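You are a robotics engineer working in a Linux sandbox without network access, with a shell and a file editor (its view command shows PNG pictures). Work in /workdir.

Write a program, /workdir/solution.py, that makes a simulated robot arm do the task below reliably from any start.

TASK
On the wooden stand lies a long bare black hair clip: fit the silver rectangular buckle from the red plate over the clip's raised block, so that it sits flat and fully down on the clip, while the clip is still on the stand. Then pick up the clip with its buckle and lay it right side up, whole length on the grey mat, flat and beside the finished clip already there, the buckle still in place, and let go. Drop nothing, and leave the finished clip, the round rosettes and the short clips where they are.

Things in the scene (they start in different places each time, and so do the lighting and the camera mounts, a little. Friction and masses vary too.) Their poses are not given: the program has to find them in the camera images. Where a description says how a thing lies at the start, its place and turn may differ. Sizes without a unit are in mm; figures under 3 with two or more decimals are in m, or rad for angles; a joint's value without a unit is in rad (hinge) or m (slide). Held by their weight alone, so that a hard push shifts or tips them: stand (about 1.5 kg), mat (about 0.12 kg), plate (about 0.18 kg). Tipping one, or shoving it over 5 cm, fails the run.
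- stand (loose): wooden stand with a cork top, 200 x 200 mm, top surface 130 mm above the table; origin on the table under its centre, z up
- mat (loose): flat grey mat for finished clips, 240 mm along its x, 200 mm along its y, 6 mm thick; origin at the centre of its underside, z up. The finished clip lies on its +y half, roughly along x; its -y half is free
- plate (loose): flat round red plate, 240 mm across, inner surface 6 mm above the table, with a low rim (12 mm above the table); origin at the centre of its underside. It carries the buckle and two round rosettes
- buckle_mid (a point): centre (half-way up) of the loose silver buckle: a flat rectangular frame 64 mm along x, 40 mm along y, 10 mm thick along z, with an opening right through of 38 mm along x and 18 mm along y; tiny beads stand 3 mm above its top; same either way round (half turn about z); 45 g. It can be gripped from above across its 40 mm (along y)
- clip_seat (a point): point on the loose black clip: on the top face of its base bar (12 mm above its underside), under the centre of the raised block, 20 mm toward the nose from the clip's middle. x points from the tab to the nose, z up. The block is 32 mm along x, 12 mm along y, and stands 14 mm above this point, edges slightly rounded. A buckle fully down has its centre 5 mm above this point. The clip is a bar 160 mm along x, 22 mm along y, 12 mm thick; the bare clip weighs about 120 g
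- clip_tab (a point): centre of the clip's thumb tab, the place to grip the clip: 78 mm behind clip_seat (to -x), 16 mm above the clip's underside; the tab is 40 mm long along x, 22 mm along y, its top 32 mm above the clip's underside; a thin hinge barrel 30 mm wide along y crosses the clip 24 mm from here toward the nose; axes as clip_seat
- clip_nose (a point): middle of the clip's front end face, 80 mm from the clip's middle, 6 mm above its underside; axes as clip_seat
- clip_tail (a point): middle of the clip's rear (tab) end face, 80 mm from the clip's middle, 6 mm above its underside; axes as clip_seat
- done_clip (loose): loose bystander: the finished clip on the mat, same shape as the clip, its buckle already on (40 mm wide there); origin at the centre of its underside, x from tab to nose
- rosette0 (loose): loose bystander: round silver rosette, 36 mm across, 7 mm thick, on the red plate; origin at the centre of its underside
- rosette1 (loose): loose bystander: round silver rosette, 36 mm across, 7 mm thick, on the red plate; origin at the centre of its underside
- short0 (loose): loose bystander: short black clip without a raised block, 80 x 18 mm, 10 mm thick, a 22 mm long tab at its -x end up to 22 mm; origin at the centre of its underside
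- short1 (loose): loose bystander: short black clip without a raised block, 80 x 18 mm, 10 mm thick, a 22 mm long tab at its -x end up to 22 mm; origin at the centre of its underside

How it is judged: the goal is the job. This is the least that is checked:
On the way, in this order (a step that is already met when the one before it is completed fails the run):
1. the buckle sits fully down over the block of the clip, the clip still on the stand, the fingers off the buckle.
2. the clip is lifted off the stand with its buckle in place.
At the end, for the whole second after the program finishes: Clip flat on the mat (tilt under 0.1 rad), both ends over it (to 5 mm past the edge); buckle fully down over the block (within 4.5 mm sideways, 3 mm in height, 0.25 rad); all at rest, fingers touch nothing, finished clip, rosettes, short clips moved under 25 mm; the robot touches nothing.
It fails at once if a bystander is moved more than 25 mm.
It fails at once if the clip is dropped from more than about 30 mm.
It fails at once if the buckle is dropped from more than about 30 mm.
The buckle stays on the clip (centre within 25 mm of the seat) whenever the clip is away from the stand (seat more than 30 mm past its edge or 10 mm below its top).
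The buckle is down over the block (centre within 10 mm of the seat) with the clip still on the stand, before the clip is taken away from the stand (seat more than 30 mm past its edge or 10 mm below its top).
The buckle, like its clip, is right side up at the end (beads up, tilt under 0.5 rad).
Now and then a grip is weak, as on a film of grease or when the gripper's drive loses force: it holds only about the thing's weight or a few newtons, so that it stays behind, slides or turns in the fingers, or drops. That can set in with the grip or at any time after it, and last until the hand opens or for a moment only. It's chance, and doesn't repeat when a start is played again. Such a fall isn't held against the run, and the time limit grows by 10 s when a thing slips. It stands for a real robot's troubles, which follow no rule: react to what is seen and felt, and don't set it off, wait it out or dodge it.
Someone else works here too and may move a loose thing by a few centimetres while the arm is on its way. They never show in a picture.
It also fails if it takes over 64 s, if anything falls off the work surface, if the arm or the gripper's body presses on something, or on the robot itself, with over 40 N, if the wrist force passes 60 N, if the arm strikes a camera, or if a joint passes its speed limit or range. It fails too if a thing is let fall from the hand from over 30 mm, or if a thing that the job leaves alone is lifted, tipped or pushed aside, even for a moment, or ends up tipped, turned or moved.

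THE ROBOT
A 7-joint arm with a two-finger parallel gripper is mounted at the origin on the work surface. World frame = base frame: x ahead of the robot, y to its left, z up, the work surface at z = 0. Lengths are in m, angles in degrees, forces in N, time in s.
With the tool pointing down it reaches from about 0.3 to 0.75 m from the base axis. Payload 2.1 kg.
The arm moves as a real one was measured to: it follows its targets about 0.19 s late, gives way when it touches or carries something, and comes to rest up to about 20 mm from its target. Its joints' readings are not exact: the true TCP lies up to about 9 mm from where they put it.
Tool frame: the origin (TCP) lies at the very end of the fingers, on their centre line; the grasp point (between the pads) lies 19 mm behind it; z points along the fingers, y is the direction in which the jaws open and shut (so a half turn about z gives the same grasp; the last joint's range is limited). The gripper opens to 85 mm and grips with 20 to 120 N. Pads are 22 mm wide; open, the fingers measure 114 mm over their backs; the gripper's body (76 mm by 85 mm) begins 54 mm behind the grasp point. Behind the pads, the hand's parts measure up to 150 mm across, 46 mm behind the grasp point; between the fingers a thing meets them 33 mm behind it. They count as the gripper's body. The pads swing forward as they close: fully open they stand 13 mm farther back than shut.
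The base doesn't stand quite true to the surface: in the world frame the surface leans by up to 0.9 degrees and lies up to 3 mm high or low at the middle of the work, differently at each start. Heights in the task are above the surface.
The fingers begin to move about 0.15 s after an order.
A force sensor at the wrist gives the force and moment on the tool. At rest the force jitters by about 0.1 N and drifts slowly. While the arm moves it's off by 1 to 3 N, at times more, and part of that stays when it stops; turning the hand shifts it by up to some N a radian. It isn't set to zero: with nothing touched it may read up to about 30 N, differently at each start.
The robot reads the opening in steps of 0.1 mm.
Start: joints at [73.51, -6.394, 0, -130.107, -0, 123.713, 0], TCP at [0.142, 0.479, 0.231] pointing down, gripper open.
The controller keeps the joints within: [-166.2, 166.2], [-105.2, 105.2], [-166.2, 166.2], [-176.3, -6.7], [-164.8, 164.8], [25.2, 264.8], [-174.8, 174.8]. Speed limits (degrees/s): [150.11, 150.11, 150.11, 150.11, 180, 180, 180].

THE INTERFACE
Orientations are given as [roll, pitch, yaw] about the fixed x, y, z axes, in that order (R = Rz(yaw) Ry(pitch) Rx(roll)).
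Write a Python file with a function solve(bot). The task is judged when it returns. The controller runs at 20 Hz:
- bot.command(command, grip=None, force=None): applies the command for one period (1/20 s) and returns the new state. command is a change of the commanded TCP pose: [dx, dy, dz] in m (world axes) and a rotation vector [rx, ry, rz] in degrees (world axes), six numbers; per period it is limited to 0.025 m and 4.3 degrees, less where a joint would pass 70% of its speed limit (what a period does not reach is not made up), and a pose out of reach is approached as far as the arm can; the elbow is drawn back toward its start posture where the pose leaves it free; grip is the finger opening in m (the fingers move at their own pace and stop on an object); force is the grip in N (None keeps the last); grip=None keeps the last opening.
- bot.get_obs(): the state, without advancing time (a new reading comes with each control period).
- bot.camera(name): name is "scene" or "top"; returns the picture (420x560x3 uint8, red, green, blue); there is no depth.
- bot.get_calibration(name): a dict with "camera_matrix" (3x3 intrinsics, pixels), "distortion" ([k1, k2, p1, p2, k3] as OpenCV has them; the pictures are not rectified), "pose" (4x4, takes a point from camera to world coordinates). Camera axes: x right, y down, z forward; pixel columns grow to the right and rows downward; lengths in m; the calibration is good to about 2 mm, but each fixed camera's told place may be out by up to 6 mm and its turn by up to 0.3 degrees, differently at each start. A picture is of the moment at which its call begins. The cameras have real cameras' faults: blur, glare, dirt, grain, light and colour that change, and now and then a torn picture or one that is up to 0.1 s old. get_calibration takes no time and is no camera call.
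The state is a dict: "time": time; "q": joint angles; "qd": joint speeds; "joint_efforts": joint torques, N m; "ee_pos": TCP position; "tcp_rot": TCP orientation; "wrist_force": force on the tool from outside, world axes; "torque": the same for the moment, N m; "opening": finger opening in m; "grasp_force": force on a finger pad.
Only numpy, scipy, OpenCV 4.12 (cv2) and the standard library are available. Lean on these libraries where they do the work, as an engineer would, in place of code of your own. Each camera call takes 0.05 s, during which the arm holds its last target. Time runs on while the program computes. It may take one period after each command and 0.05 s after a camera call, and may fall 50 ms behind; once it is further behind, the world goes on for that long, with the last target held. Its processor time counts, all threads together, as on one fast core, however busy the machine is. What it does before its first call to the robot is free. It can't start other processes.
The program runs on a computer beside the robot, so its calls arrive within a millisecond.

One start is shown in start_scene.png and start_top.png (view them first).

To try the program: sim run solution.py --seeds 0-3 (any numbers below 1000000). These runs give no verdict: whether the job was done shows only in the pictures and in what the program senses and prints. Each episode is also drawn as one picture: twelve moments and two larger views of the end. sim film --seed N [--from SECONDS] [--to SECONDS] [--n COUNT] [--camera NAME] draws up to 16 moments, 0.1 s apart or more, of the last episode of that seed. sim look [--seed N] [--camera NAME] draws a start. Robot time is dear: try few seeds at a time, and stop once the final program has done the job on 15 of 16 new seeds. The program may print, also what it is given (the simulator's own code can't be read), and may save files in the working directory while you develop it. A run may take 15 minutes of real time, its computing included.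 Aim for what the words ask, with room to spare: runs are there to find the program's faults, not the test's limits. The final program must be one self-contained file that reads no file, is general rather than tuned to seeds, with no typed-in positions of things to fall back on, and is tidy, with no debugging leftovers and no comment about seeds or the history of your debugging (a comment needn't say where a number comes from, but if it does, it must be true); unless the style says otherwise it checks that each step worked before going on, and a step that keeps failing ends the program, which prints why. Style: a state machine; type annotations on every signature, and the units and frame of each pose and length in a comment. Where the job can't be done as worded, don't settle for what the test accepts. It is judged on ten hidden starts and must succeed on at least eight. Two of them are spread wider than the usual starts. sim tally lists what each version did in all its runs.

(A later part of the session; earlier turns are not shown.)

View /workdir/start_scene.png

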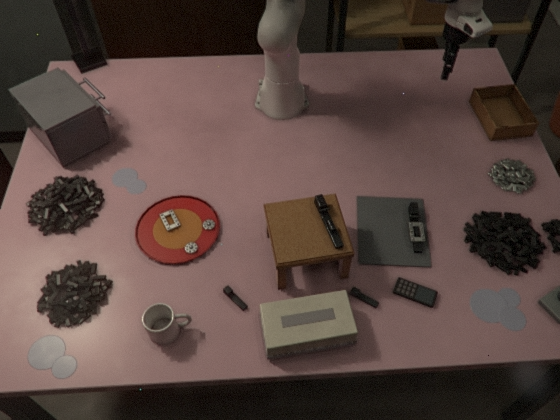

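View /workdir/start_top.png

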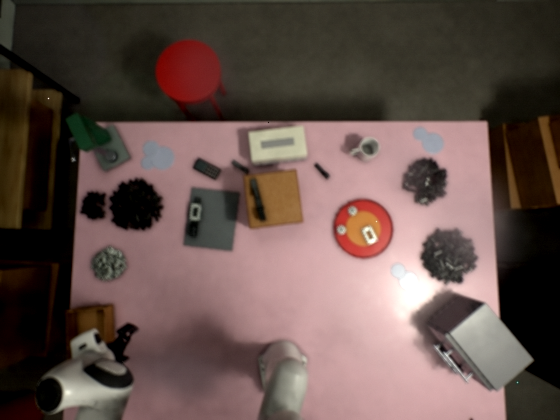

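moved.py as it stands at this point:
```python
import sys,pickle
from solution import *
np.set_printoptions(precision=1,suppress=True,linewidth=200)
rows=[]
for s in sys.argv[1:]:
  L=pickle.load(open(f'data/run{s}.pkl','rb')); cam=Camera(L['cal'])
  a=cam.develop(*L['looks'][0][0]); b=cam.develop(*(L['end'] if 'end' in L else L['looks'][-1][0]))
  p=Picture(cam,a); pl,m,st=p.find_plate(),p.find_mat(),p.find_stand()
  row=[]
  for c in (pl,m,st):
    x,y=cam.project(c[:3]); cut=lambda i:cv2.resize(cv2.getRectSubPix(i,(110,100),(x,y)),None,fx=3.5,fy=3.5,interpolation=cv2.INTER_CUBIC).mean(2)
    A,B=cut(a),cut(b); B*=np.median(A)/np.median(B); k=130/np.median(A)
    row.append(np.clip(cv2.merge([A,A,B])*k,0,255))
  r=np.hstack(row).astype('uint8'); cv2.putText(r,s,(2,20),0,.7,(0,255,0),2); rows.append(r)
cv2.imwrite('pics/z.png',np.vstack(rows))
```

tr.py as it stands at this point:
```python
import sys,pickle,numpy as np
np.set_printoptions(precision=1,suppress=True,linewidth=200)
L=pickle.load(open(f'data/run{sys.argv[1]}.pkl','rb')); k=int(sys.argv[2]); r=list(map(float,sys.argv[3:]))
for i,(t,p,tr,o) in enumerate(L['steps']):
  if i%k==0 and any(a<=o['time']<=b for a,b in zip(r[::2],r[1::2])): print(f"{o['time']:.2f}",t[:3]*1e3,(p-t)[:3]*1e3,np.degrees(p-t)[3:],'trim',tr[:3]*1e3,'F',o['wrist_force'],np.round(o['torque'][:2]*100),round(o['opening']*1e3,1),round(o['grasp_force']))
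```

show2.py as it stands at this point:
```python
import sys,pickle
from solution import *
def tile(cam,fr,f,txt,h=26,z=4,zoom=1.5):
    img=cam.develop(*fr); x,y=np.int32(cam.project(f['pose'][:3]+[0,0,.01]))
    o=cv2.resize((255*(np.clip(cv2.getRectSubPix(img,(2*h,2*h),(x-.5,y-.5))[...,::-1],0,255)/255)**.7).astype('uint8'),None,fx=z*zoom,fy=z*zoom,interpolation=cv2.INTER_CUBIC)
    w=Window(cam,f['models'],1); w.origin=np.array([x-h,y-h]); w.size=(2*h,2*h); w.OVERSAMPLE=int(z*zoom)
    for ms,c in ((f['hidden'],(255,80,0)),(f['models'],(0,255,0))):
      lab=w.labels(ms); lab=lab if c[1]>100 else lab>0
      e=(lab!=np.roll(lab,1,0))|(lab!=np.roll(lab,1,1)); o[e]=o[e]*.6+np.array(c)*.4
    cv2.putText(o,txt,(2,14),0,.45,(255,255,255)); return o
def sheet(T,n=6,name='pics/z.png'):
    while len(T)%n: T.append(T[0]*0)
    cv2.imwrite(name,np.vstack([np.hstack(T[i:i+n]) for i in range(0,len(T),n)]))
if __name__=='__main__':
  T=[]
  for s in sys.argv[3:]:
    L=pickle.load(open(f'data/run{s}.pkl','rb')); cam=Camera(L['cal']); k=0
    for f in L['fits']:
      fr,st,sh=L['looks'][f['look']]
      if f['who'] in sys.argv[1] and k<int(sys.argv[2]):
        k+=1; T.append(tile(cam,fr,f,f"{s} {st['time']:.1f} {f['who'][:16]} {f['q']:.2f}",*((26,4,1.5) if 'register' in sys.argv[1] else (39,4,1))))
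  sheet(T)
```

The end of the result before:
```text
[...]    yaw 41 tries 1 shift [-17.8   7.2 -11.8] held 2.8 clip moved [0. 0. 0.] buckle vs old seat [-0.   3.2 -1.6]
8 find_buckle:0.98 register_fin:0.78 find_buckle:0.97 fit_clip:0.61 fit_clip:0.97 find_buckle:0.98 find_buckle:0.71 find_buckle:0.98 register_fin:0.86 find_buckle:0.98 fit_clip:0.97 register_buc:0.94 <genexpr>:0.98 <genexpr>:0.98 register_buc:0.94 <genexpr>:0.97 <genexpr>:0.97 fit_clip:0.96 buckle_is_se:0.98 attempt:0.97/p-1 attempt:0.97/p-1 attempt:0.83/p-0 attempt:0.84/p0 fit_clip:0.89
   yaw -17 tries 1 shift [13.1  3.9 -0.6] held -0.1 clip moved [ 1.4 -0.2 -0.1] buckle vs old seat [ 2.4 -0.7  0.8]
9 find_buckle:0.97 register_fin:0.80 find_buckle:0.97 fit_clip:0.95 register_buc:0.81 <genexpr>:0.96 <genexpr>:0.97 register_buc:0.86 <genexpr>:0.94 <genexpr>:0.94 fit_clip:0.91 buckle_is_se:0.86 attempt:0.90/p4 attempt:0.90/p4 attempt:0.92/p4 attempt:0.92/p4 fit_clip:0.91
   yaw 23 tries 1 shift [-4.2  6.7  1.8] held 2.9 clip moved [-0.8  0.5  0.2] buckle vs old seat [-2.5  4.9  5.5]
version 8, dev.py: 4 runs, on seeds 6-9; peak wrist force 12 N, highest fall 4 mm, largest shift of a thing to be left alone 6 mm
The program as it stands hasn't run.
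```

```bash
cd /workdir && python3 moved.py 6 7 8 9; python3 tr.py 9 2 25 30.5
```

View /workdir/pics/z.png

```text
25.21 [ 440.1 -273.1  173.2] [-4.8  3.8 -6.1] [ 0.3  0.1 -1.4] trim [-1.4  3.7  0. ] F [-3.7 -2.4 -6.4] [-5. -4.] 20.5 102
25.31 [ 439.6 -273.3  173.2] [-4.2  4.1 -6.1] [0.3 0.1 0.9] trim [-1.4  3.7  0. ] F [-3.7 -2.6 -6.2] [-4. -5.] 20.5 102
25.41 [ 438.4 -273.8  173.2] [-3.   4.6 -6.2] [ 0.4 -0.   5.7] trim [-1.4  3.7  0. ] F [-3.9 -2.2 -6.2] [-2. -6.] 20.5 102
25.51 [ 436.8 -274.4  173.2] [-2.   4.3 -6.2] [ 0.4 -0.1  9.8] trim [-1.4  3.7  0. ] F [-3.8 -2.6 -5.9] [-5. -4.] 20.5 102
25.61 [ 435.  -275.1  173.2] [-1.1  3.7 -6.2] [ 0.4 -0.1 12.1] trim [-1.4  3.7  0. ] F [-3.5 -2.9 -5.8] [-5. -4.] 20.5 102
25.71 [ 433.3 -275.8  173.2] [-0.1  3.3 -6.3] [ 0.4 -0.  12.6] trim [-1.4  3.7  0. ] F [-2.8 -3.  -6.4] [-4. -3.] 20.5 102
25.81 [ 432.1 -276.3  169.6] [ 0.6  2.8 -2.8] [ 0.4  0.  11.2] trim [-1.4  3.7  0. ] F [-3.9 -2.7 -6.5] [-5. -4.] 20.5 102
25.91 [ 431.4 -276.6  154.9] [ 0.6  2.3 11.8] [0.4 0.1 7.9] trim [-1.4  3.7  0. ] F [-3.5 -2.3 -5.8] [-5. -8.] 20.5 102
26.01 [ 431.3 -276.6  132.7] [-1.6  2.5 31.2] [0.6 0.2 3.7] trim [-1.4  3.7  0. ] F [-3.5 -2.2 -4.9] [-4. -2.] 20.5 102
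26.11 [ 431.3 -276.6  107.4] [-2.8  3.3 46.4] [ 0.7 -0.   1.6] trim [-1.4  3.7  0. ] F [-3.4 -2.9 -4.6] [-6. -4.] 20.5 102
26.21 [ 431.3 -276.6   83.5] [-3.6  4.2 51.3] [ 0.7 -0.4  0.5] trim [-1.4  3.7  0. ] F [-3.4 -2.8 -5.1] [-7. -3.] 20.5 102
26.31 [ 431.3 -276.6   65.3] [-4.7  5.3 44.5] [ 0.7 -0.3 -0.4] trim [-1.4  3.7  0. ] F [-3.3 -2.9 -6.1] [-3.  0.] 20.5 102
26.41 [ 431.3 -276.6   57.2] [-5.6  6.6 26.8] [ 0.7  0.1 -1. ] trim [-1.4  3.7  0. ] F [-3.6 -2.4 -8.1] [ 0. -2.] 20.5 102
26.51 [ 431.3 -276.6   57.1] [-6.6  7.3  5.7] [ 0.8  0.6 -1.2] trim [-1.4  3.7  0. ] F [-3.5 -2.9 -7. ] [-8. -7.] 20.5 102
26.61 [ 431.3 -276.6   57.1] [-8.6  7.8 -7. ] [ 0.8  1.1 -1.3] trim [-1.4  3.7  0. ] F [-3.6 -2.4 -8. ] [-2. -4.] 20.5 102
26.71 [ 431.3 -276.6   57.1] [ -9.5   8.  -10.6] [ 0.9  1.2 -1.3] trim [-1.4  3.7  0. ] F [-3.9 -2.6 -7.4] [-2. -2.] 20.5 102
26.96 [ 431.4 -276.6   55.5] [-6.6  5.4 -6.8] [ 0.9  0.8 -1.5] trim [-1.4  3.7  0. ] F [-3.6 -2.8 -6.3] [-6. -8.] 20.5 102
27.06 [ 432.  -276.5   45.8] [-6.9  5.2  3. ] [ 0.9  0.7 -1.5] trim [-1.4  3.7  0. ] F [-3.9 -2.7 -6.1] [-3. -3.] 20.5 102
27.16 [ 432.7 -276.4   35.7] [-7.   5.6 12.6] [ 0.9  0.6 -1.5] trim [-1.4  3.7  0. ] F [-3.9 -2.7 -5.9] [-3. -3.] 20.5 102
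27.26 [ 432.8 -276.4   33.5] [-5.9  5.8 11.5] [ 0.8  0.5 -1.4] trim [-1.4  3.7  0. ] F [-3.9 -2.4 -5.5] [-3. -6.] 20.5 102
27.36 [ 432.8 -276.4   31.9] [-5.9  6.2  6.8] [ 0.8  0.5 -1.4] trim [-1.   3.2  0. ] F [-3.2 -2.9 -6.3] [-5. -3.] 20.5 102
27.46 [ 432.8 -276.4   30.3] [-6.6  6.5  2.5] [ 0.8  0.6 -1.4] trim [-0.   2.2  0. ] F [-3.5 -2.7 -6.7] [-3. -4.] 20.5 102
27.56 [ 432.8 -276.4   28.7] [-6.4  6.3  0.3] [ 0.8  0.6 -1.3] trim [1.  1.3 0. ] F [-4.  -2.7 -6.6] [-3. -3.] 20.5 102
27.66 [ 432.8 -276.4   27.1] [-5.6  5.7  0. ] [ 0.7  0.4 -1.2] trim [1.9 0.3 0. ] F [-3.5 -2.7 -6.4] [-3. -5.] 20.5 102
27.76 [ 432.8 -276.4   25.5] [-4.6  4.9  0.7] [ 0.5  0.1 -1.1] trim [ 2.9 -0.6  0. ] F [-3.6 -2.5 -6.5] [-3. -3.] 20.5 102
27.86 [ 432.8 -276.4   23.9] [-3.7  4.2  1.4] [ 0.4 -0.1 -1. ] trim [ 3.8 -1.6  0. ] F [-3.9 -2.7 -6.5] [-4. -3.] 20.5 102
27.96 [ 432.8 -276.4   22.3] [-3.   3.7  1.9] [ 0.3 -0.3 -0.9] trim [ 4.8 -2.6  0. ] F [-4.2 -2.8 -6.4] [-4. -3.] 20.5 102
28.06 [ 432.8 -276.4   20.7] [-2.6  3.6  2. ] [ 0.3 -0.4 -0.8] trim [ 5.7 -3.5  0. ] F [-4.1 -2.6 -6.4] [-3. -0.] 20.5 102
28.16 [ 432.8 -276.4   19.1] [-1.9  3.5  2. ] [ 0.3 -0.4 -0.7] trim [ 6.5 -4.5  0. ] F [-3.6 -2.5 -6. ] [-2. -3.] 20.5 102
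28.26 [ 432.8 -276.4   17.5] [-1.   3.1  2.1] [ 0.3 -0.4 -0.6] trim [ 7.  -5.4  0. ] F [-3.6 -2.7 -6.5] [-3. -1.] 20.5 102
28.36 [ 432.8 -276.4   15.9] [0.1 2.2 2.4] [ 0.2 -0.4 -0.4] trim [ 7.3 -6.3  0. ] F [-4.2 -2.1 -4.2] [ 10. -16.] 20.5 102
28.46 [ 432.8 -276.4   15.1] [1.7 0.7 3.1] [-0.  -0.4 -0.2] trim [ 7.3 -6.7  0. ] F [-4.2 -2.3 -3.9] [  9. -17.] 20.5 102
28.56 [ 432.8 -276.4   18.1] [ 2.4 -0.4 -0.1] [-0.1 -0.4  0. ] trim [ 7.3 -6.7  0. ] F [-4.2 -2.2 -4.1] [ 11. -24.] 20.5 102
28.66 [ 432.8 -276.4   18.1] [ 2.9 -1.1  0.1] [-0.2 -0.4  0.2] trim [ 7.3 -6.7  0. ] F [-4.1 -2.1 -4.5] [  8. -14.] 20.5 102
28.76 [ 432.8 -276.4   18.1] [ 3.1 -1.4  0.2] [-0.2 -0.4  0.3] trim [ 7.3 -6.7  0. ] F [-3.7 -2.5 -5.8] [ -3. -13.] 21.9 3
28.86 [ 432.8 -276.4   18.1] [ 2.9 -1.5  0. ] [-0.2 -0.4  0.4] trim [ 7.3 -6.7  0. ] F [-3.7 -2.7 -5.8] [ -4. -14.] 22.0 1
28.96 [ 432.8 -276.4   16.1] [ 2.7 -1.6  1.8] [-0.2 -0.4  0.4] trim [ 7.3 -6.7  0. ] F [-3.5 -2.6 -5.9] [ -4. -13.] 22.0 1
29.06 [ 432.8 -276.4   14.1] [ 2.4 -1.5  3.4] [-0.1 -0.4  0.5] trim [ 7.3 -6.7  0. ] F [-3.5 -2.6 -5.7] [ -4. -16.] 22.0 1
29.16 [ 432.8 -276.4   12.1] [ 2.1 -1.4  4.3] [-0.1 -0.3  0.5] trim [ 7.3 -6.7  0. ] F [-3.3 -2.9 -5.6] [ -6. -12.] 22.0 1
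29.26 [ 432.8 -276.4   10.1] [ 1.8 -1.5  4.7] [-0.1 -0.3  0.6] trim [ 7.  -6.5  0. ] F [-3.9 -2.8 -5.3] [ -8. -10.] 22.0 2
29.36 [ 432.8 -276.4    8.1] [ 1.4 -1.5  4.6] [-0.1 -0.3  0.6] trim [ 6.4 -6.   0. ] F [-3.8 -2.9 -5.1] [ -6. -12.] 22.0 2
29.46 [ 432.8 -276.4    6.1] [ 1.  -1.4  4.3] [-0.  -0.2  0.6] trim [ 6.  -5.5  0. ] F [-4.3 -1.7 -0.5] [22.  3.] 22.0 3
29.56 [ 432.8 -276.4    6.1] [ 1.1 -1.5  4. ] [-0.  -0.2  0.7] trim [ 6.  -5.5  0. ] F [-4.5 -2.5 -2.2] [5. 9.] 22.0 2
29.66 [ 432.8 -276.4   10.2] [ 1.2 -1.5  0. ] [-0.1 -0.2  0.8] trim [ 6.  -5.5  0. ] F [-4.1 -2.7 -3. ] [2. 3.] 22.0 2
29.76 [ 432.8 -276.4   10.2] [ 1.2 -1.6  0.1] [-0.1 -0.2  0.9] trim [ 6.  -5.5  0. ] F [-4.  -2.8 -4.5] [-5. -6.] 22.0 2
29.86 [ 432.8 -276.4   10.2] [ 1.3 -1.5  0. ] [-0.1 -0.2  1. ] trim [ 6.  -5.5  0. ] F [-3.9 -2.7 -4.6] [ -0. -12.] 35.3 0
29.96 [ 432.8 -276.4   10.2] [ 1.4 -1.3  0. ] [-0.1 -0.2  1. ] trim [ 6.  -5.5  0. ] F [-3.9 -2.8 -4.9] [ -1. -10.] 44.9 0
30.06 [ 432.8 -276.4   12. ] [ 1.5 -1.3 -1.8] [-0.  -0.2  1.1] trim [ 6.  -5.5  0. ] F [-3.7 -2.6 -4.9] [ -1. -10.] 45.0 0
30.16 [ 432.8 -276.4   25.2] [  1.5  -1.4 -15. ] [-0.1 -0.2  1.2] trim [ 6.  -5.5  0. ] F [-3.9 -2.4 -5. ] [-0. -9.] 45.0 0
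30.26 [ 432.8 -276.4   48.6] [  3.1  -2.8 -36.9] [-0.3 -0.3  1.2] trim [ 6.  -5.5  0. ] F [-3.5 -2.3 -5.7] [ 3. -4.] 45.0 0
30.36 [ 432.8 -276.4   78.8] [  6.5  -5.  -59.9] [-0.6 -0.6  1.2] trim [ 6.  -5.5  0. ] F [-3.3 -2.8 -7.2] [-0. -9.] 45.0 0
30.46 [ 432.8 -276.4  112.7] [  9.4  -6.  -76.5] [-0.5 -0.5  1.3] trim [ 6.  -5.5  0. ] F [-3.3 -3.1 -6.6] [ 2. -7.] 45.0 0
```

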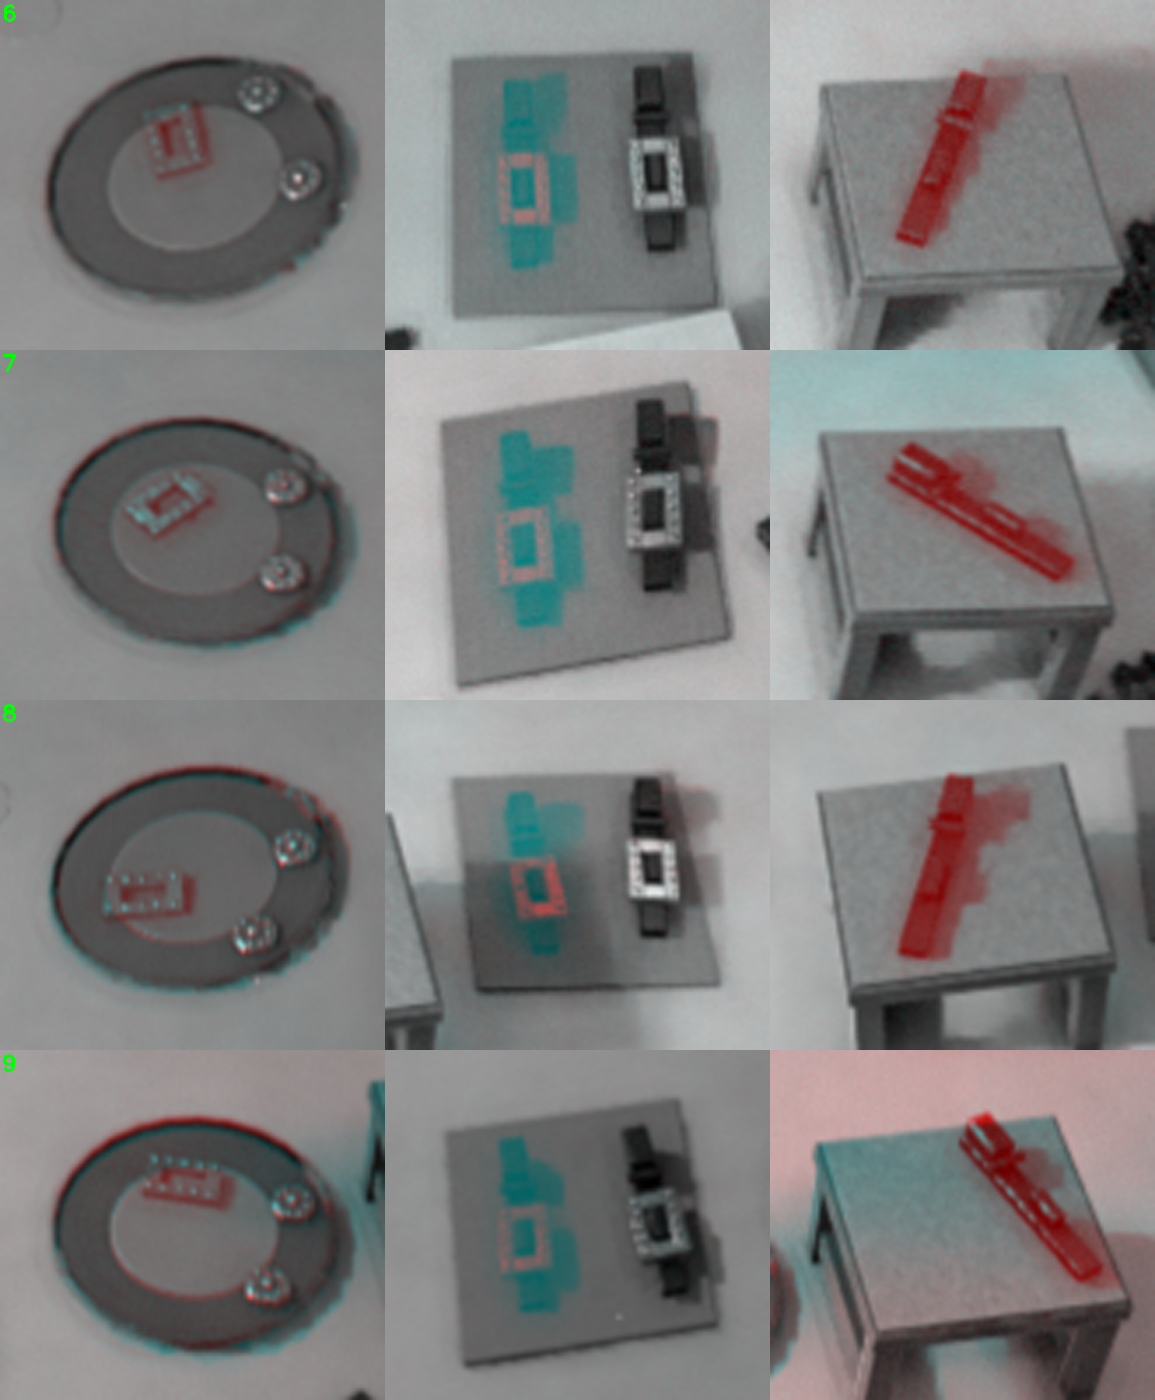

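```bash
cd /workdir && python3 tr.py 9 1 5.9 7.4; echo; python3 tr.py 8 1 11.4 13; echo;  python3 tr.py 9 2 19.8 22; python3 show2.py find_buckle,register_fingers 8 8
```

View /workdir/pics/z.png

```text
5.92 [421.3  49.5   9.5] [ 0.5  0.4 -9.1] [ 0.  -0.2 -0.1] trim [6.7 0.4 0. ] F [-5.3 -2.7  0.1] [-3. 46.] 68.0 3
5.97 [421.3  49.5   9.6] [ 0.7  0.4 -9.1] [ 0.  -0.3 -0.1] trim [6.7 0.4 0. ] F [-4.5 -2.1 -3.6] [ 9. 24.] 68.0 1
6.03 [421.3  49.5   9.7] [ 1.4  0.4 -8.9] [-0.  -0.2  0.1] trim [6.7 0.4 0. ] F [-3.1 -2.1 -5.1] [ 3. -6.] 68.0 0
6.08 [421.3  49.5   9.8] [ 2.4  0.4 -8.4] [-0.2 -0.2  0.3] trim [6.7 0.4 0. ] F [-3.2 -2.4 -5.1] [ 7. -9.] 68.0 0
6.12 [421.3  49.5   9.9] [ 3.3  0.4 -7.9] [-0.3 -0.2  0.4] trim [6.7 0.4 0. ] F [-3.2 -2.4 -4.7] [ 5. -9.] 68.0 0
6.17 [421.3  49.5  10. ] [ 4.2  0.2 -7.4] [-0.4 -0.2  0.4] trim [6.7 0.4 0. ] F [-3.3 -2.5 -5. ] [ 4. -9.] 68.0 0
6.22 [421.3  49.5  10.1] [ 4.7 -0.  -7. ] [-0.4 -0.2  0.5] trim [6.7 0.4 0. ] F [-3.2 -2.3 -4.9] [ 4. -8.] 68.0 0
6.28 [421.3  49.5  10.2] [ 5.  -0.2 -6.8] [-0.5 -0.3  0.5] trim [6.7 0.4 0. ] F [-3.3 -2.5 -5.1] [ 5. -9.] 68.0 0
6.33 [421.3  49.5  10.3] [ 5.2 -0.4 -6.7] [-0.5 -0.3  0.6] trim [6.7 0.4 0. ] F [-3.5 -2.6 -5.1] [ 4. -8.] 68.0 0
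6.38 [421.3  49.5  10.4] [ 5.4 -0.5 -6.6] [-0.5 -0.3  0.6] trim [6.7 0.4 0. ] F [-3.4 -2.5 -5.1] [ 6. -8.] 68.0 0
6.42 [421.3  49.5  10.5] [ 5.4 -0.6 -6.6] [-0.5 -0.3  0.7] trim [6.7 0.4 0. ] F [-3.4 -2.4 -5. ] [ 5. -6.] 68.0 0
6.47 [421.3  49.5  10.6] [ 5.5 -0.6 -6.6] [-0.5 -0.3  0.7] trim [6.7 0.4 0. ] F [-3.3 -2.5 -5. ] [ 4. -7.] 68.0 0
6.53 [421.3  49.5  10.7] [ 5.5 -0.6 -6.7] [-0.5 -0.3  0.7] trim [6.7 0.4 0. ] F [-3.3 -2.5 -5.1] [ 4. -7.] 68.0 0
6.58 [421.3  49.5  10.8] [ 5.5 -0.6 -6.8] [-0.5 -0.3  0.8] trim [6.7 0.4 0. ] F [-3.3 -2.3 -5. ] [ 5. -8.] 68.0 0
6.62 [421.3  49.5  10.9] [ 5.6 -0.6 -6.8] [-0.5 -0.3  0.8] trim [6.7 0.4 0. ] F [-3.5 -2.3 -5. ] [ 4. -8.] 68.0 0
6.67 [421.3  49.5  10.9] [ 5.6 -0.6 -6.8] [-0.5 -0.3  0.9] trim [6.7 0.4 0. ] F [-3.3 -2.4 -5.1] [ 4. -7.] 68.0 0
6.72 [421.3  49.5  10.9] [ 5.7 -0.6 -6.7] [-0.5 -0.3  0.9] trim [6.7 0.4 0. ] F [-3.5 -2.5 -5.1] [ 4. -7.] 68.0 0
6.78 [421.3  49.5  10.9] [ 5.7 -0.6 -6.7] [-0.5 -0.3  0.9] trim [6.7 0.4 0. ] F [-3.4 -2.4 -5.2] [ 5. -7.] 68.0 0
6.83 [421.3  49.5  10.9] [ 5.7 -0.6 -6.6] [-0.5 -0.3  1. ] trim [6.7 0.4 0. ] F [-3.4 -2.3 -5. ] [ 5. -9.] 62.2 0
6.88 [421.3  49.5  10.9] [ 5.8 -0.6 -6.5] [-0.5 -0.4  1. ] trim [6.7 0.4 0. ] F [-4.2 -2.1 -3.8] [14. 20.] 55.0 0
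6.92 [421.3  49.5  10.9] [ 5.8 -0.3 -5.8] [-0.5 -0.4  1. ] trim [6.7 0.4 0. ] F [-6.9 -2.4  4.1] [ 13. 112.] 47.4 5
6.97 [421.3  49.5  10.9] [ 7.   0.3 -3.9] [-0.7 -0.5  1.1] trim [6.7 0.4 0. ] F [-3.4 -2.4 -3.8] [ -0. -16.] 39.9 2
7.03 [421.3  49.5  10.9] [ 7.7  0.5 -3. ] [-0.8 -0.6  1.1] trim [6.7 0.4 0. ] F [-3.3 -2.4 -5. ] [  6. -13.] 38.4 54
7.08 [421.3  49.5  10.9] [ 7.8  0.4 -2.8] [-0.8 -0.6  1.1] trim [6.7 0.4 0. ] F [-3.5 -2.4 -5.5] [ 5. -7.] 38.4 54
7.12 [421.3  49.5  12.7] [ 7.8  0.2 -4.7] [-0.8 -0.6  1.1] trim [6.7 0.4 0. ] F [-3.2 -2.5 -5.1] [  4. -13.] 38.4 54
7.17 [421.3  49.5  17.8] [ 7.8  0.1 -9.9] [-0.8 -0.6  1.1] trim [6.7 0.4 0. ] F [-3.7 -2.6 -5.6] [ 3. -5.] 38.4 54
7.22 [421.3  49.5  25.9] [  7.8  -0.1 -18. ] [-0.8 -0.6  1.1] trim [6.7 0.4 0. ] F [-3.5 -2.5 -5.8] [ 3. -4.] 38.4 54
7.28 [421.3  49.5  36.6] [  7.9  -0.4 -28.4] [-0.8 -0.5  1.1] trim [6.7 0.4 0. ] F [-3.5 -2.5 -6. ] [ 4. -6.] 38.4 54
7.33 [421.3  49.5  49.3] [  8.   -0.5 -40.2] [-0.8 -0.4  1.1] trim [6.7 0.4 0. ] F [-3.5 -2.7 -6.1] [ 1. -8.] 38.4 54
7.38 [421.3  49.5  63.9] [  7.7  -0.5 -52.1] [-0.7 -0.3  1.1] trim [6.7 0.4 0. ] F [-3.5 -3.1 -6.7] [ 3. -5.] 38.4 54

11.40 [ 459.1 -305.5   -3.2] [ 0.6 -0.   4.4] [0.1 0.1 0. ] trim [ 6.6 -3.4  0. ] F [-0.5  2.   8.4] [26. 19.] 68.0 2
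11.45 [ 459.1 -305.5    1.2] [ 0.6 -0.   0. ] [0.1 0.1 0. ] trim [ 6.6 -3.4  0. ] F [-0.6  1.9  8.4] [25. 21.] 68.0 2
11.50 [ 459.1 -305.5   10.3] [ 0.6 -0.  -9.1] [0.1 0.1 0. ] trim [ 6.6 -3.4  0. ] F [-0.7  2.   8.2] [28. 25.] 68.0 2
11.55 [ 459.1 -305.5   10.4] [ 0.8 -0.2 -9. ] [0.1 0.1 0. ] trim [ 6.6 -3.4  0. ] F [-0.4  1.7  5.9] [22.  8.] 68.0 0
11.60 [ 459.1 -305.5   10.5] [ 1.3 -0.6 -8.7] [0.2 0.  0. ] trim [ 6.6 -3.4  0. ] F [0.2 1.5 5.4] [ 10. -12.] 68.0 0
11.65 [ 459.1 -305.5   10.6] [ 2.4 -1.2 -8.1] [ 0.3 -0.  -0. ] trim [ 6.6 -3.4  0. ] F [0.5 1.2 5.1] [  9. -13.] 68.0 0
11.70 [ 459.1 -305.5   10.7] [ 3.4 -1.9 -7.5] [ 0.4 -0.1 -0. ] trim [ 6.6 -3.4  0. ] F [0.3 1.  5.6] [  8. -15.] 68.0 0
11.75 [ 459.1 -305.5   10.8] [ 4.2 -2.4 -7. ] [ 0.5 -0.1 -0. ] trim [ 6.6 -3.4  0. ] F [0.4 1.2 5.7] [  9. -14.] 68.0 0
11.80 [ 459.1 -305.5   10.9] [ 4.7 -2.7 -6.7] [ 0.5 -0.2 -0. ] trim [ 6.6 -3.4  0. ] F [0.3 1.  5.6] [  9. -13.] 68.0 0
11.85 [ 459.1 -305.5   11. ] [ 5.  -2.9 -6.6] [ 0.6 -0.2 -0. ] trim [ 6.6 -3.4  0. ] F [0.3 1.1 5.5] [  9. -14.] 68.0 0
11.90 [ 459.1 -305.5   11.1] [ 5.2 -3.  -6.7] [ 0.6 -0.2 -0. ] trim [ 6.6 -3.4  0. ] F [0.1 1.1 5.5] [  8. -15.] 68.0 0
11.95 [ 459.1 -305.5   11.2] [ 5.2 -2.9 -6.8] [ 0.6 -0.2 -0. ] trim [ 6.6 -3.4  0. ] F [0.2 1.  5.4] [ 11. -12.] 68.0 0
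12.00 [ 459.1 -305.5   11.3] [ 5.2 -3.  -6.8] [ 0.6 -0.2 -0. ] trim [ 6.6 -3.4  0. ] F [0.2 1.1 5.5] [  9. -13.] 68.0 0
12.05 [ 459.1 -305.5   11.4] [ 5.2 -2.9 -7. ] [ 0.6 -0.2 -0. ] trim [ 6.6 -3.4  0. ] F [0.2 1.  5.3] [  8. -12.] 68.0 0
12.10 [ 459.1 -305.5   11.5] [ 5.2 -2.9 -7.1] [ 0.6 -0.2 -0. ] trim [ 6.6 -3.4  0. ] F [0.1 1.  5.5] [  8. -13.] 68.0 0
12.15 [ 459.1 -305.5   11.6] [ 5.3 -2.9 -7.1] [ 0.6 -0.1 -0. ] trim [ 6.6 -3.4  0. ] F [0.1 1.  5.4] [  8. -14.] 68.0 0
12.20 [ 459.1 -305.5   11.7] [ 5.3 -2.9 -7.2] [ 0.6 -0.1 -0. ] trim [ 6.6 -3.4  0. ] F [0.1 1.2 5.4] [  9. -13.] 68.0 0
12.25 [ 459.1 -305.5   11.7] [ 5.3 -2.8 -7.3] [ 0.6 -0.1 -0. ] trim [ 6.6 -3.4  0. ] F [0.2 0.9 5.4] [  9. -14.] 68.0 0
12.30 [ 459.1 -305.5   11.7] [ 5.3 -2.8 -7.2] [ 0.6 -0.1 -0. ] trim [ 6.6 -3.4  0. ] F [0.  1.1 5.4] [  8. -13.] 68.0 0
12.35 [ 459.1 -305.5   11.7] [ 5.4 -2.8 -7.2] [ 0.6 -0.1 -0. ] trim [ 6.6 -3.4  0. ] F [0.2 1.3 5.5] [ 10. -12.] 68.0 0
12.40 [ 459.1 -305.5   11.7] [ 5.4 -2.8 -7.2] [ 0.6 -0.1 -0. ] trim [ 6.6 -3.4  0. ] F [0.4 1.1 5.3] [  9. -12.] 62.2 0
12.45 [ 459.1 -305.5   11.7] [ 5.5 -2.8 -7.2] [ 0.6 -0.1 -0. ] trim [ 6.6 -3.4  0. ] F [-4.1  1.  15.2] [  5. 154.] 55.0 5
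12.50 [ 459.1 -305.5   11.7] [ 6.  -3.7 -5.4] [ 0.8 -0.2 -0.1] trim [ 6.6 -3.4  0. ] F [0.3 0.9 6.1] [12. -0.] 47.4 0
12.55 [ 459.1 -305.5   11.7] [ 6.5 -4.3 -4. ] [ 0.9 -0.3 -0.1] trim [ 6.6 -3.4  0. ] F [0.4 1.3 6.8] [ 13. -18.] 39.9 5
12.60 [ 459.1 -305.5   11.7] [ 7.1 -4.7 -2.9] [ 1.  -0.3 -0.1] trim [ 6.6 -3.4  0. ] F [0.4 0.7 5.7] [  5. -19.] 38.4 52
12.65 [ 459.1 -305.5   11.7] [ 7.3 -4.6 -2.8] [ 1.  -0.3 -0.1] trim [ 6.6 -3.4  0. ] F [0.3 1.  4.9] [  8. -11.] 38.4 52
12.70 [ 459.1 -305.5   13.5] [ 7.3 -4.4 -4.6] [ 1.  -0.3 -0.1] trim [ 6.6 -3.4  0. ] F [0.3 1.2 5. ] [ 10. -11.] 38.4 52
12.75 [ 459.1 -305.5   18.7] [ 7.5 -4.2 -9.7] [ 1.  -0.3 -0.1] trim [ 6.6 -3.4  0. ] F [0.4 1.2 4.7] [  8. -11.] 38.4 52
12.80 [ 459.1 -305.5   26.8] [  7.6  -4.1 -17.8] [ 1.  -0.3 -0.1] trim [ 6.6 -3.4  0. ] F [0.5 1.1 5.1] [  9. -13.] 38.4 52
12.85 [ 459.1 -305.5   37.4] [  7.7  -4.  -28.3] [ 1.  -0.3 -0.1] trim [ 6.6 -3.4  0. ] F [0.2 1.3 4.4] [12. -9.] 38.4 52
12.90 [ 459.1 -305.5   50.2] [  8.1  -4.3 -40.1] [ 1.1 -0.4 -0. ] trim [ 6.6 -3.4  0. ] F [0.7 1.3 3.7] [ 10. -12.] 38.4 52
12.95 [ 459.1 -305.5   64.7] [  8.5  -4.5 -52. ] [ 1.1 -0.4 -0. ] trim [ 6.6 -3.4  0. ] F [0.3 1.3 3.3] [ 11. -10.] 38.4 52
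13.00 [ 459.1 -305.5   80.5] [  8.9  -4.6 -62.8] [ 1.1 -0.3 -0. ] trim [ 6.6 -3.4  0. ] F [0.4 0.9 2.6] [ 10. -10.] 38.4 52

19.82 [455.7 332.6 150.6] [-0.3 -0.2  5.4] [-0.   0.1  0.1] trim [-1.7  3.4  0. ] F [-3.4 -2.4 -4.7] [ -0. -12.] 56.0 0
19.93 [455.7 332.6 147.8] [-0.2 -0.1  6. ] [-0.   0.   0.1] trim [-1.6  3.4  0. ] F [-3.6 -2.7 -4.9] [  2. -12.] 56.0 0
20.02 [455.7 332.6 145. ] [-0.1 -0.1  6.5] [ 0. -0.  0.] trim [-1.5  3.5  0. ] F [-3.4 -2.5 -5.1] [  2. -12.] 56.0 0
20.12 [455.7 332.6 142.2] [-0.1 -0.1  6.7] [ 0. -0.  0.] trim [-1.5  3.5  0. ] F [-3.5 -2.4 -5.1] [  2. -12.] 56.0 0
20.23 [455.7 332.6 139.4] [-0.  -0.2  6.7] [ 0.1 -0.  -0. ] trim [-1.5  3.5  0. ] F [-3.6 -2.6 -4.9] [  1. -12.] 56.0 0
20.32 [455.7 332.6 136.6] [-0.  -0.1  6.6] [ 0.1 -0.   0. ] trim [-1.5  3.6  0. ] F [-3.5 -2.4 -5. ] [  1. -13.] 56.0 0
20.43 [455.7 332.6 133.8] [-0.  -0.1  6.5] [ 0.1 -0.  -0. ] trim [-1.4  3.6  0. ] F [-3.5 -2.3 -4.7] [  2. -11.] 56.0 0
20.52 [455.7 332.6 131. ] [ 0.  -0.1  6.5] [ 0.1  0.  -0. ] trim [-1.4  3.7  0. ] F [-3.5 -3.  -4.8] [  1. -13.] 56.0 0
20.62 [455.7 332.6 129.6] [0. 0. 5.] [0.1 0.  0. ] trim [-1.4  3.7  0. ] F [-3.  -2.3 -5.2] [  2. -14.] 56.0 0
20.73 [455.7 332.6 129.6] [-0.   0.1  2.4] [0.1 0.  0. ] trim [-1.4  3.7  0. ] F [-3.5 -2.4 -5.2] [  1. -11.] 56.0 0
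20.82 [455.7 332.6 129.6] [-0.1  0.1  0.8] [0.1 0.1 0. ] trim [-1.4  3.7  0. ] F [-3.5 -2.6 -5.1] [  2. -13.] 42.8 0
20.93 [455.7 332.6 129.6] [-0.1  0.1  0.4] [0.1 0.1 0. ] trim [-1.4  3.7  0. ] F [-2.8 -5.4 -1.5] [-100.  -47.] 27.7 2
21.02 [455.7 332.6 129.6] [0.5 0.1 1.1] [ 0.1 -0.  -0.1] trim [-1.4  3.7  0. ] F [-3.  -2.5 -6.1] [  1. -13.] 20.6 99
21.12 [455.7 332.6 135.8] [ 0.4  0.1 -5.3] [ 0.1  0.  -0.1] trim [-1.4  3.7  0. ] F [-3.8 -3.1 -2.5] [-15.  -6.] 20.6 101
21.23 [455.7 332.6 149.6] [  0.5   0.1 -19. ] [ 0.1  0.  -0.1] trim [-1.4  3.7  0. ] F [-3.4 -2.4 -6.1] [ -1. -13.] 21.1 73
21.32 [455.7 332.6 163.3] [  0.9   0.5 -31.3] [ 0.1 -0.1 -0. ] trim [-1.4  3.7  0. ] F [-3.7 -3.1 -7.2] [-6. -4.] 21.5 37
21.43 [455.7 332.6 169.6] [  2.7   1.9 -31. ] [ 0.2 -0.6 -0. ] trim [-1.4  3.7  0. ] F [-4.  -2.8 -6.8] [ -4. -12.] 21.5 36
21.52 [455.7 332.6 169.6] [  3.7   2.6 -20.7] [ 0.2 -0.8 -0. ] trim [-1.4  3.7  0. ] F [-4.  -2.2 -6.5] [-1. -7.] 20.5 102
21.62 [455.7 332.6 169.6] [  4.1   3.  -11.9] [ 0.3 -1.1 -0. ] trim [-1.4  3.7  0. ] F [-3.8 -2.2 -5.8] [-3. -6.] 20.5 102
21.73 [455.7 332.6 169.6] [ 4.   2.9 -7.5] [ 0.3 -1.3 -0. ] trim [-1.4  3.7  0. ] F [-3.6 -2.7 -5.7] [-4. -3.] 20.5 102
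21.82 [455.7 332.6 169.6] [ 3.9  3.  -6.8] [ 0.3 -1.3 -0. ] trim [-1.4  3.7  0. ] F [-3.5 -2.6 -6.6] [-3. -3.] 20.5 102
```

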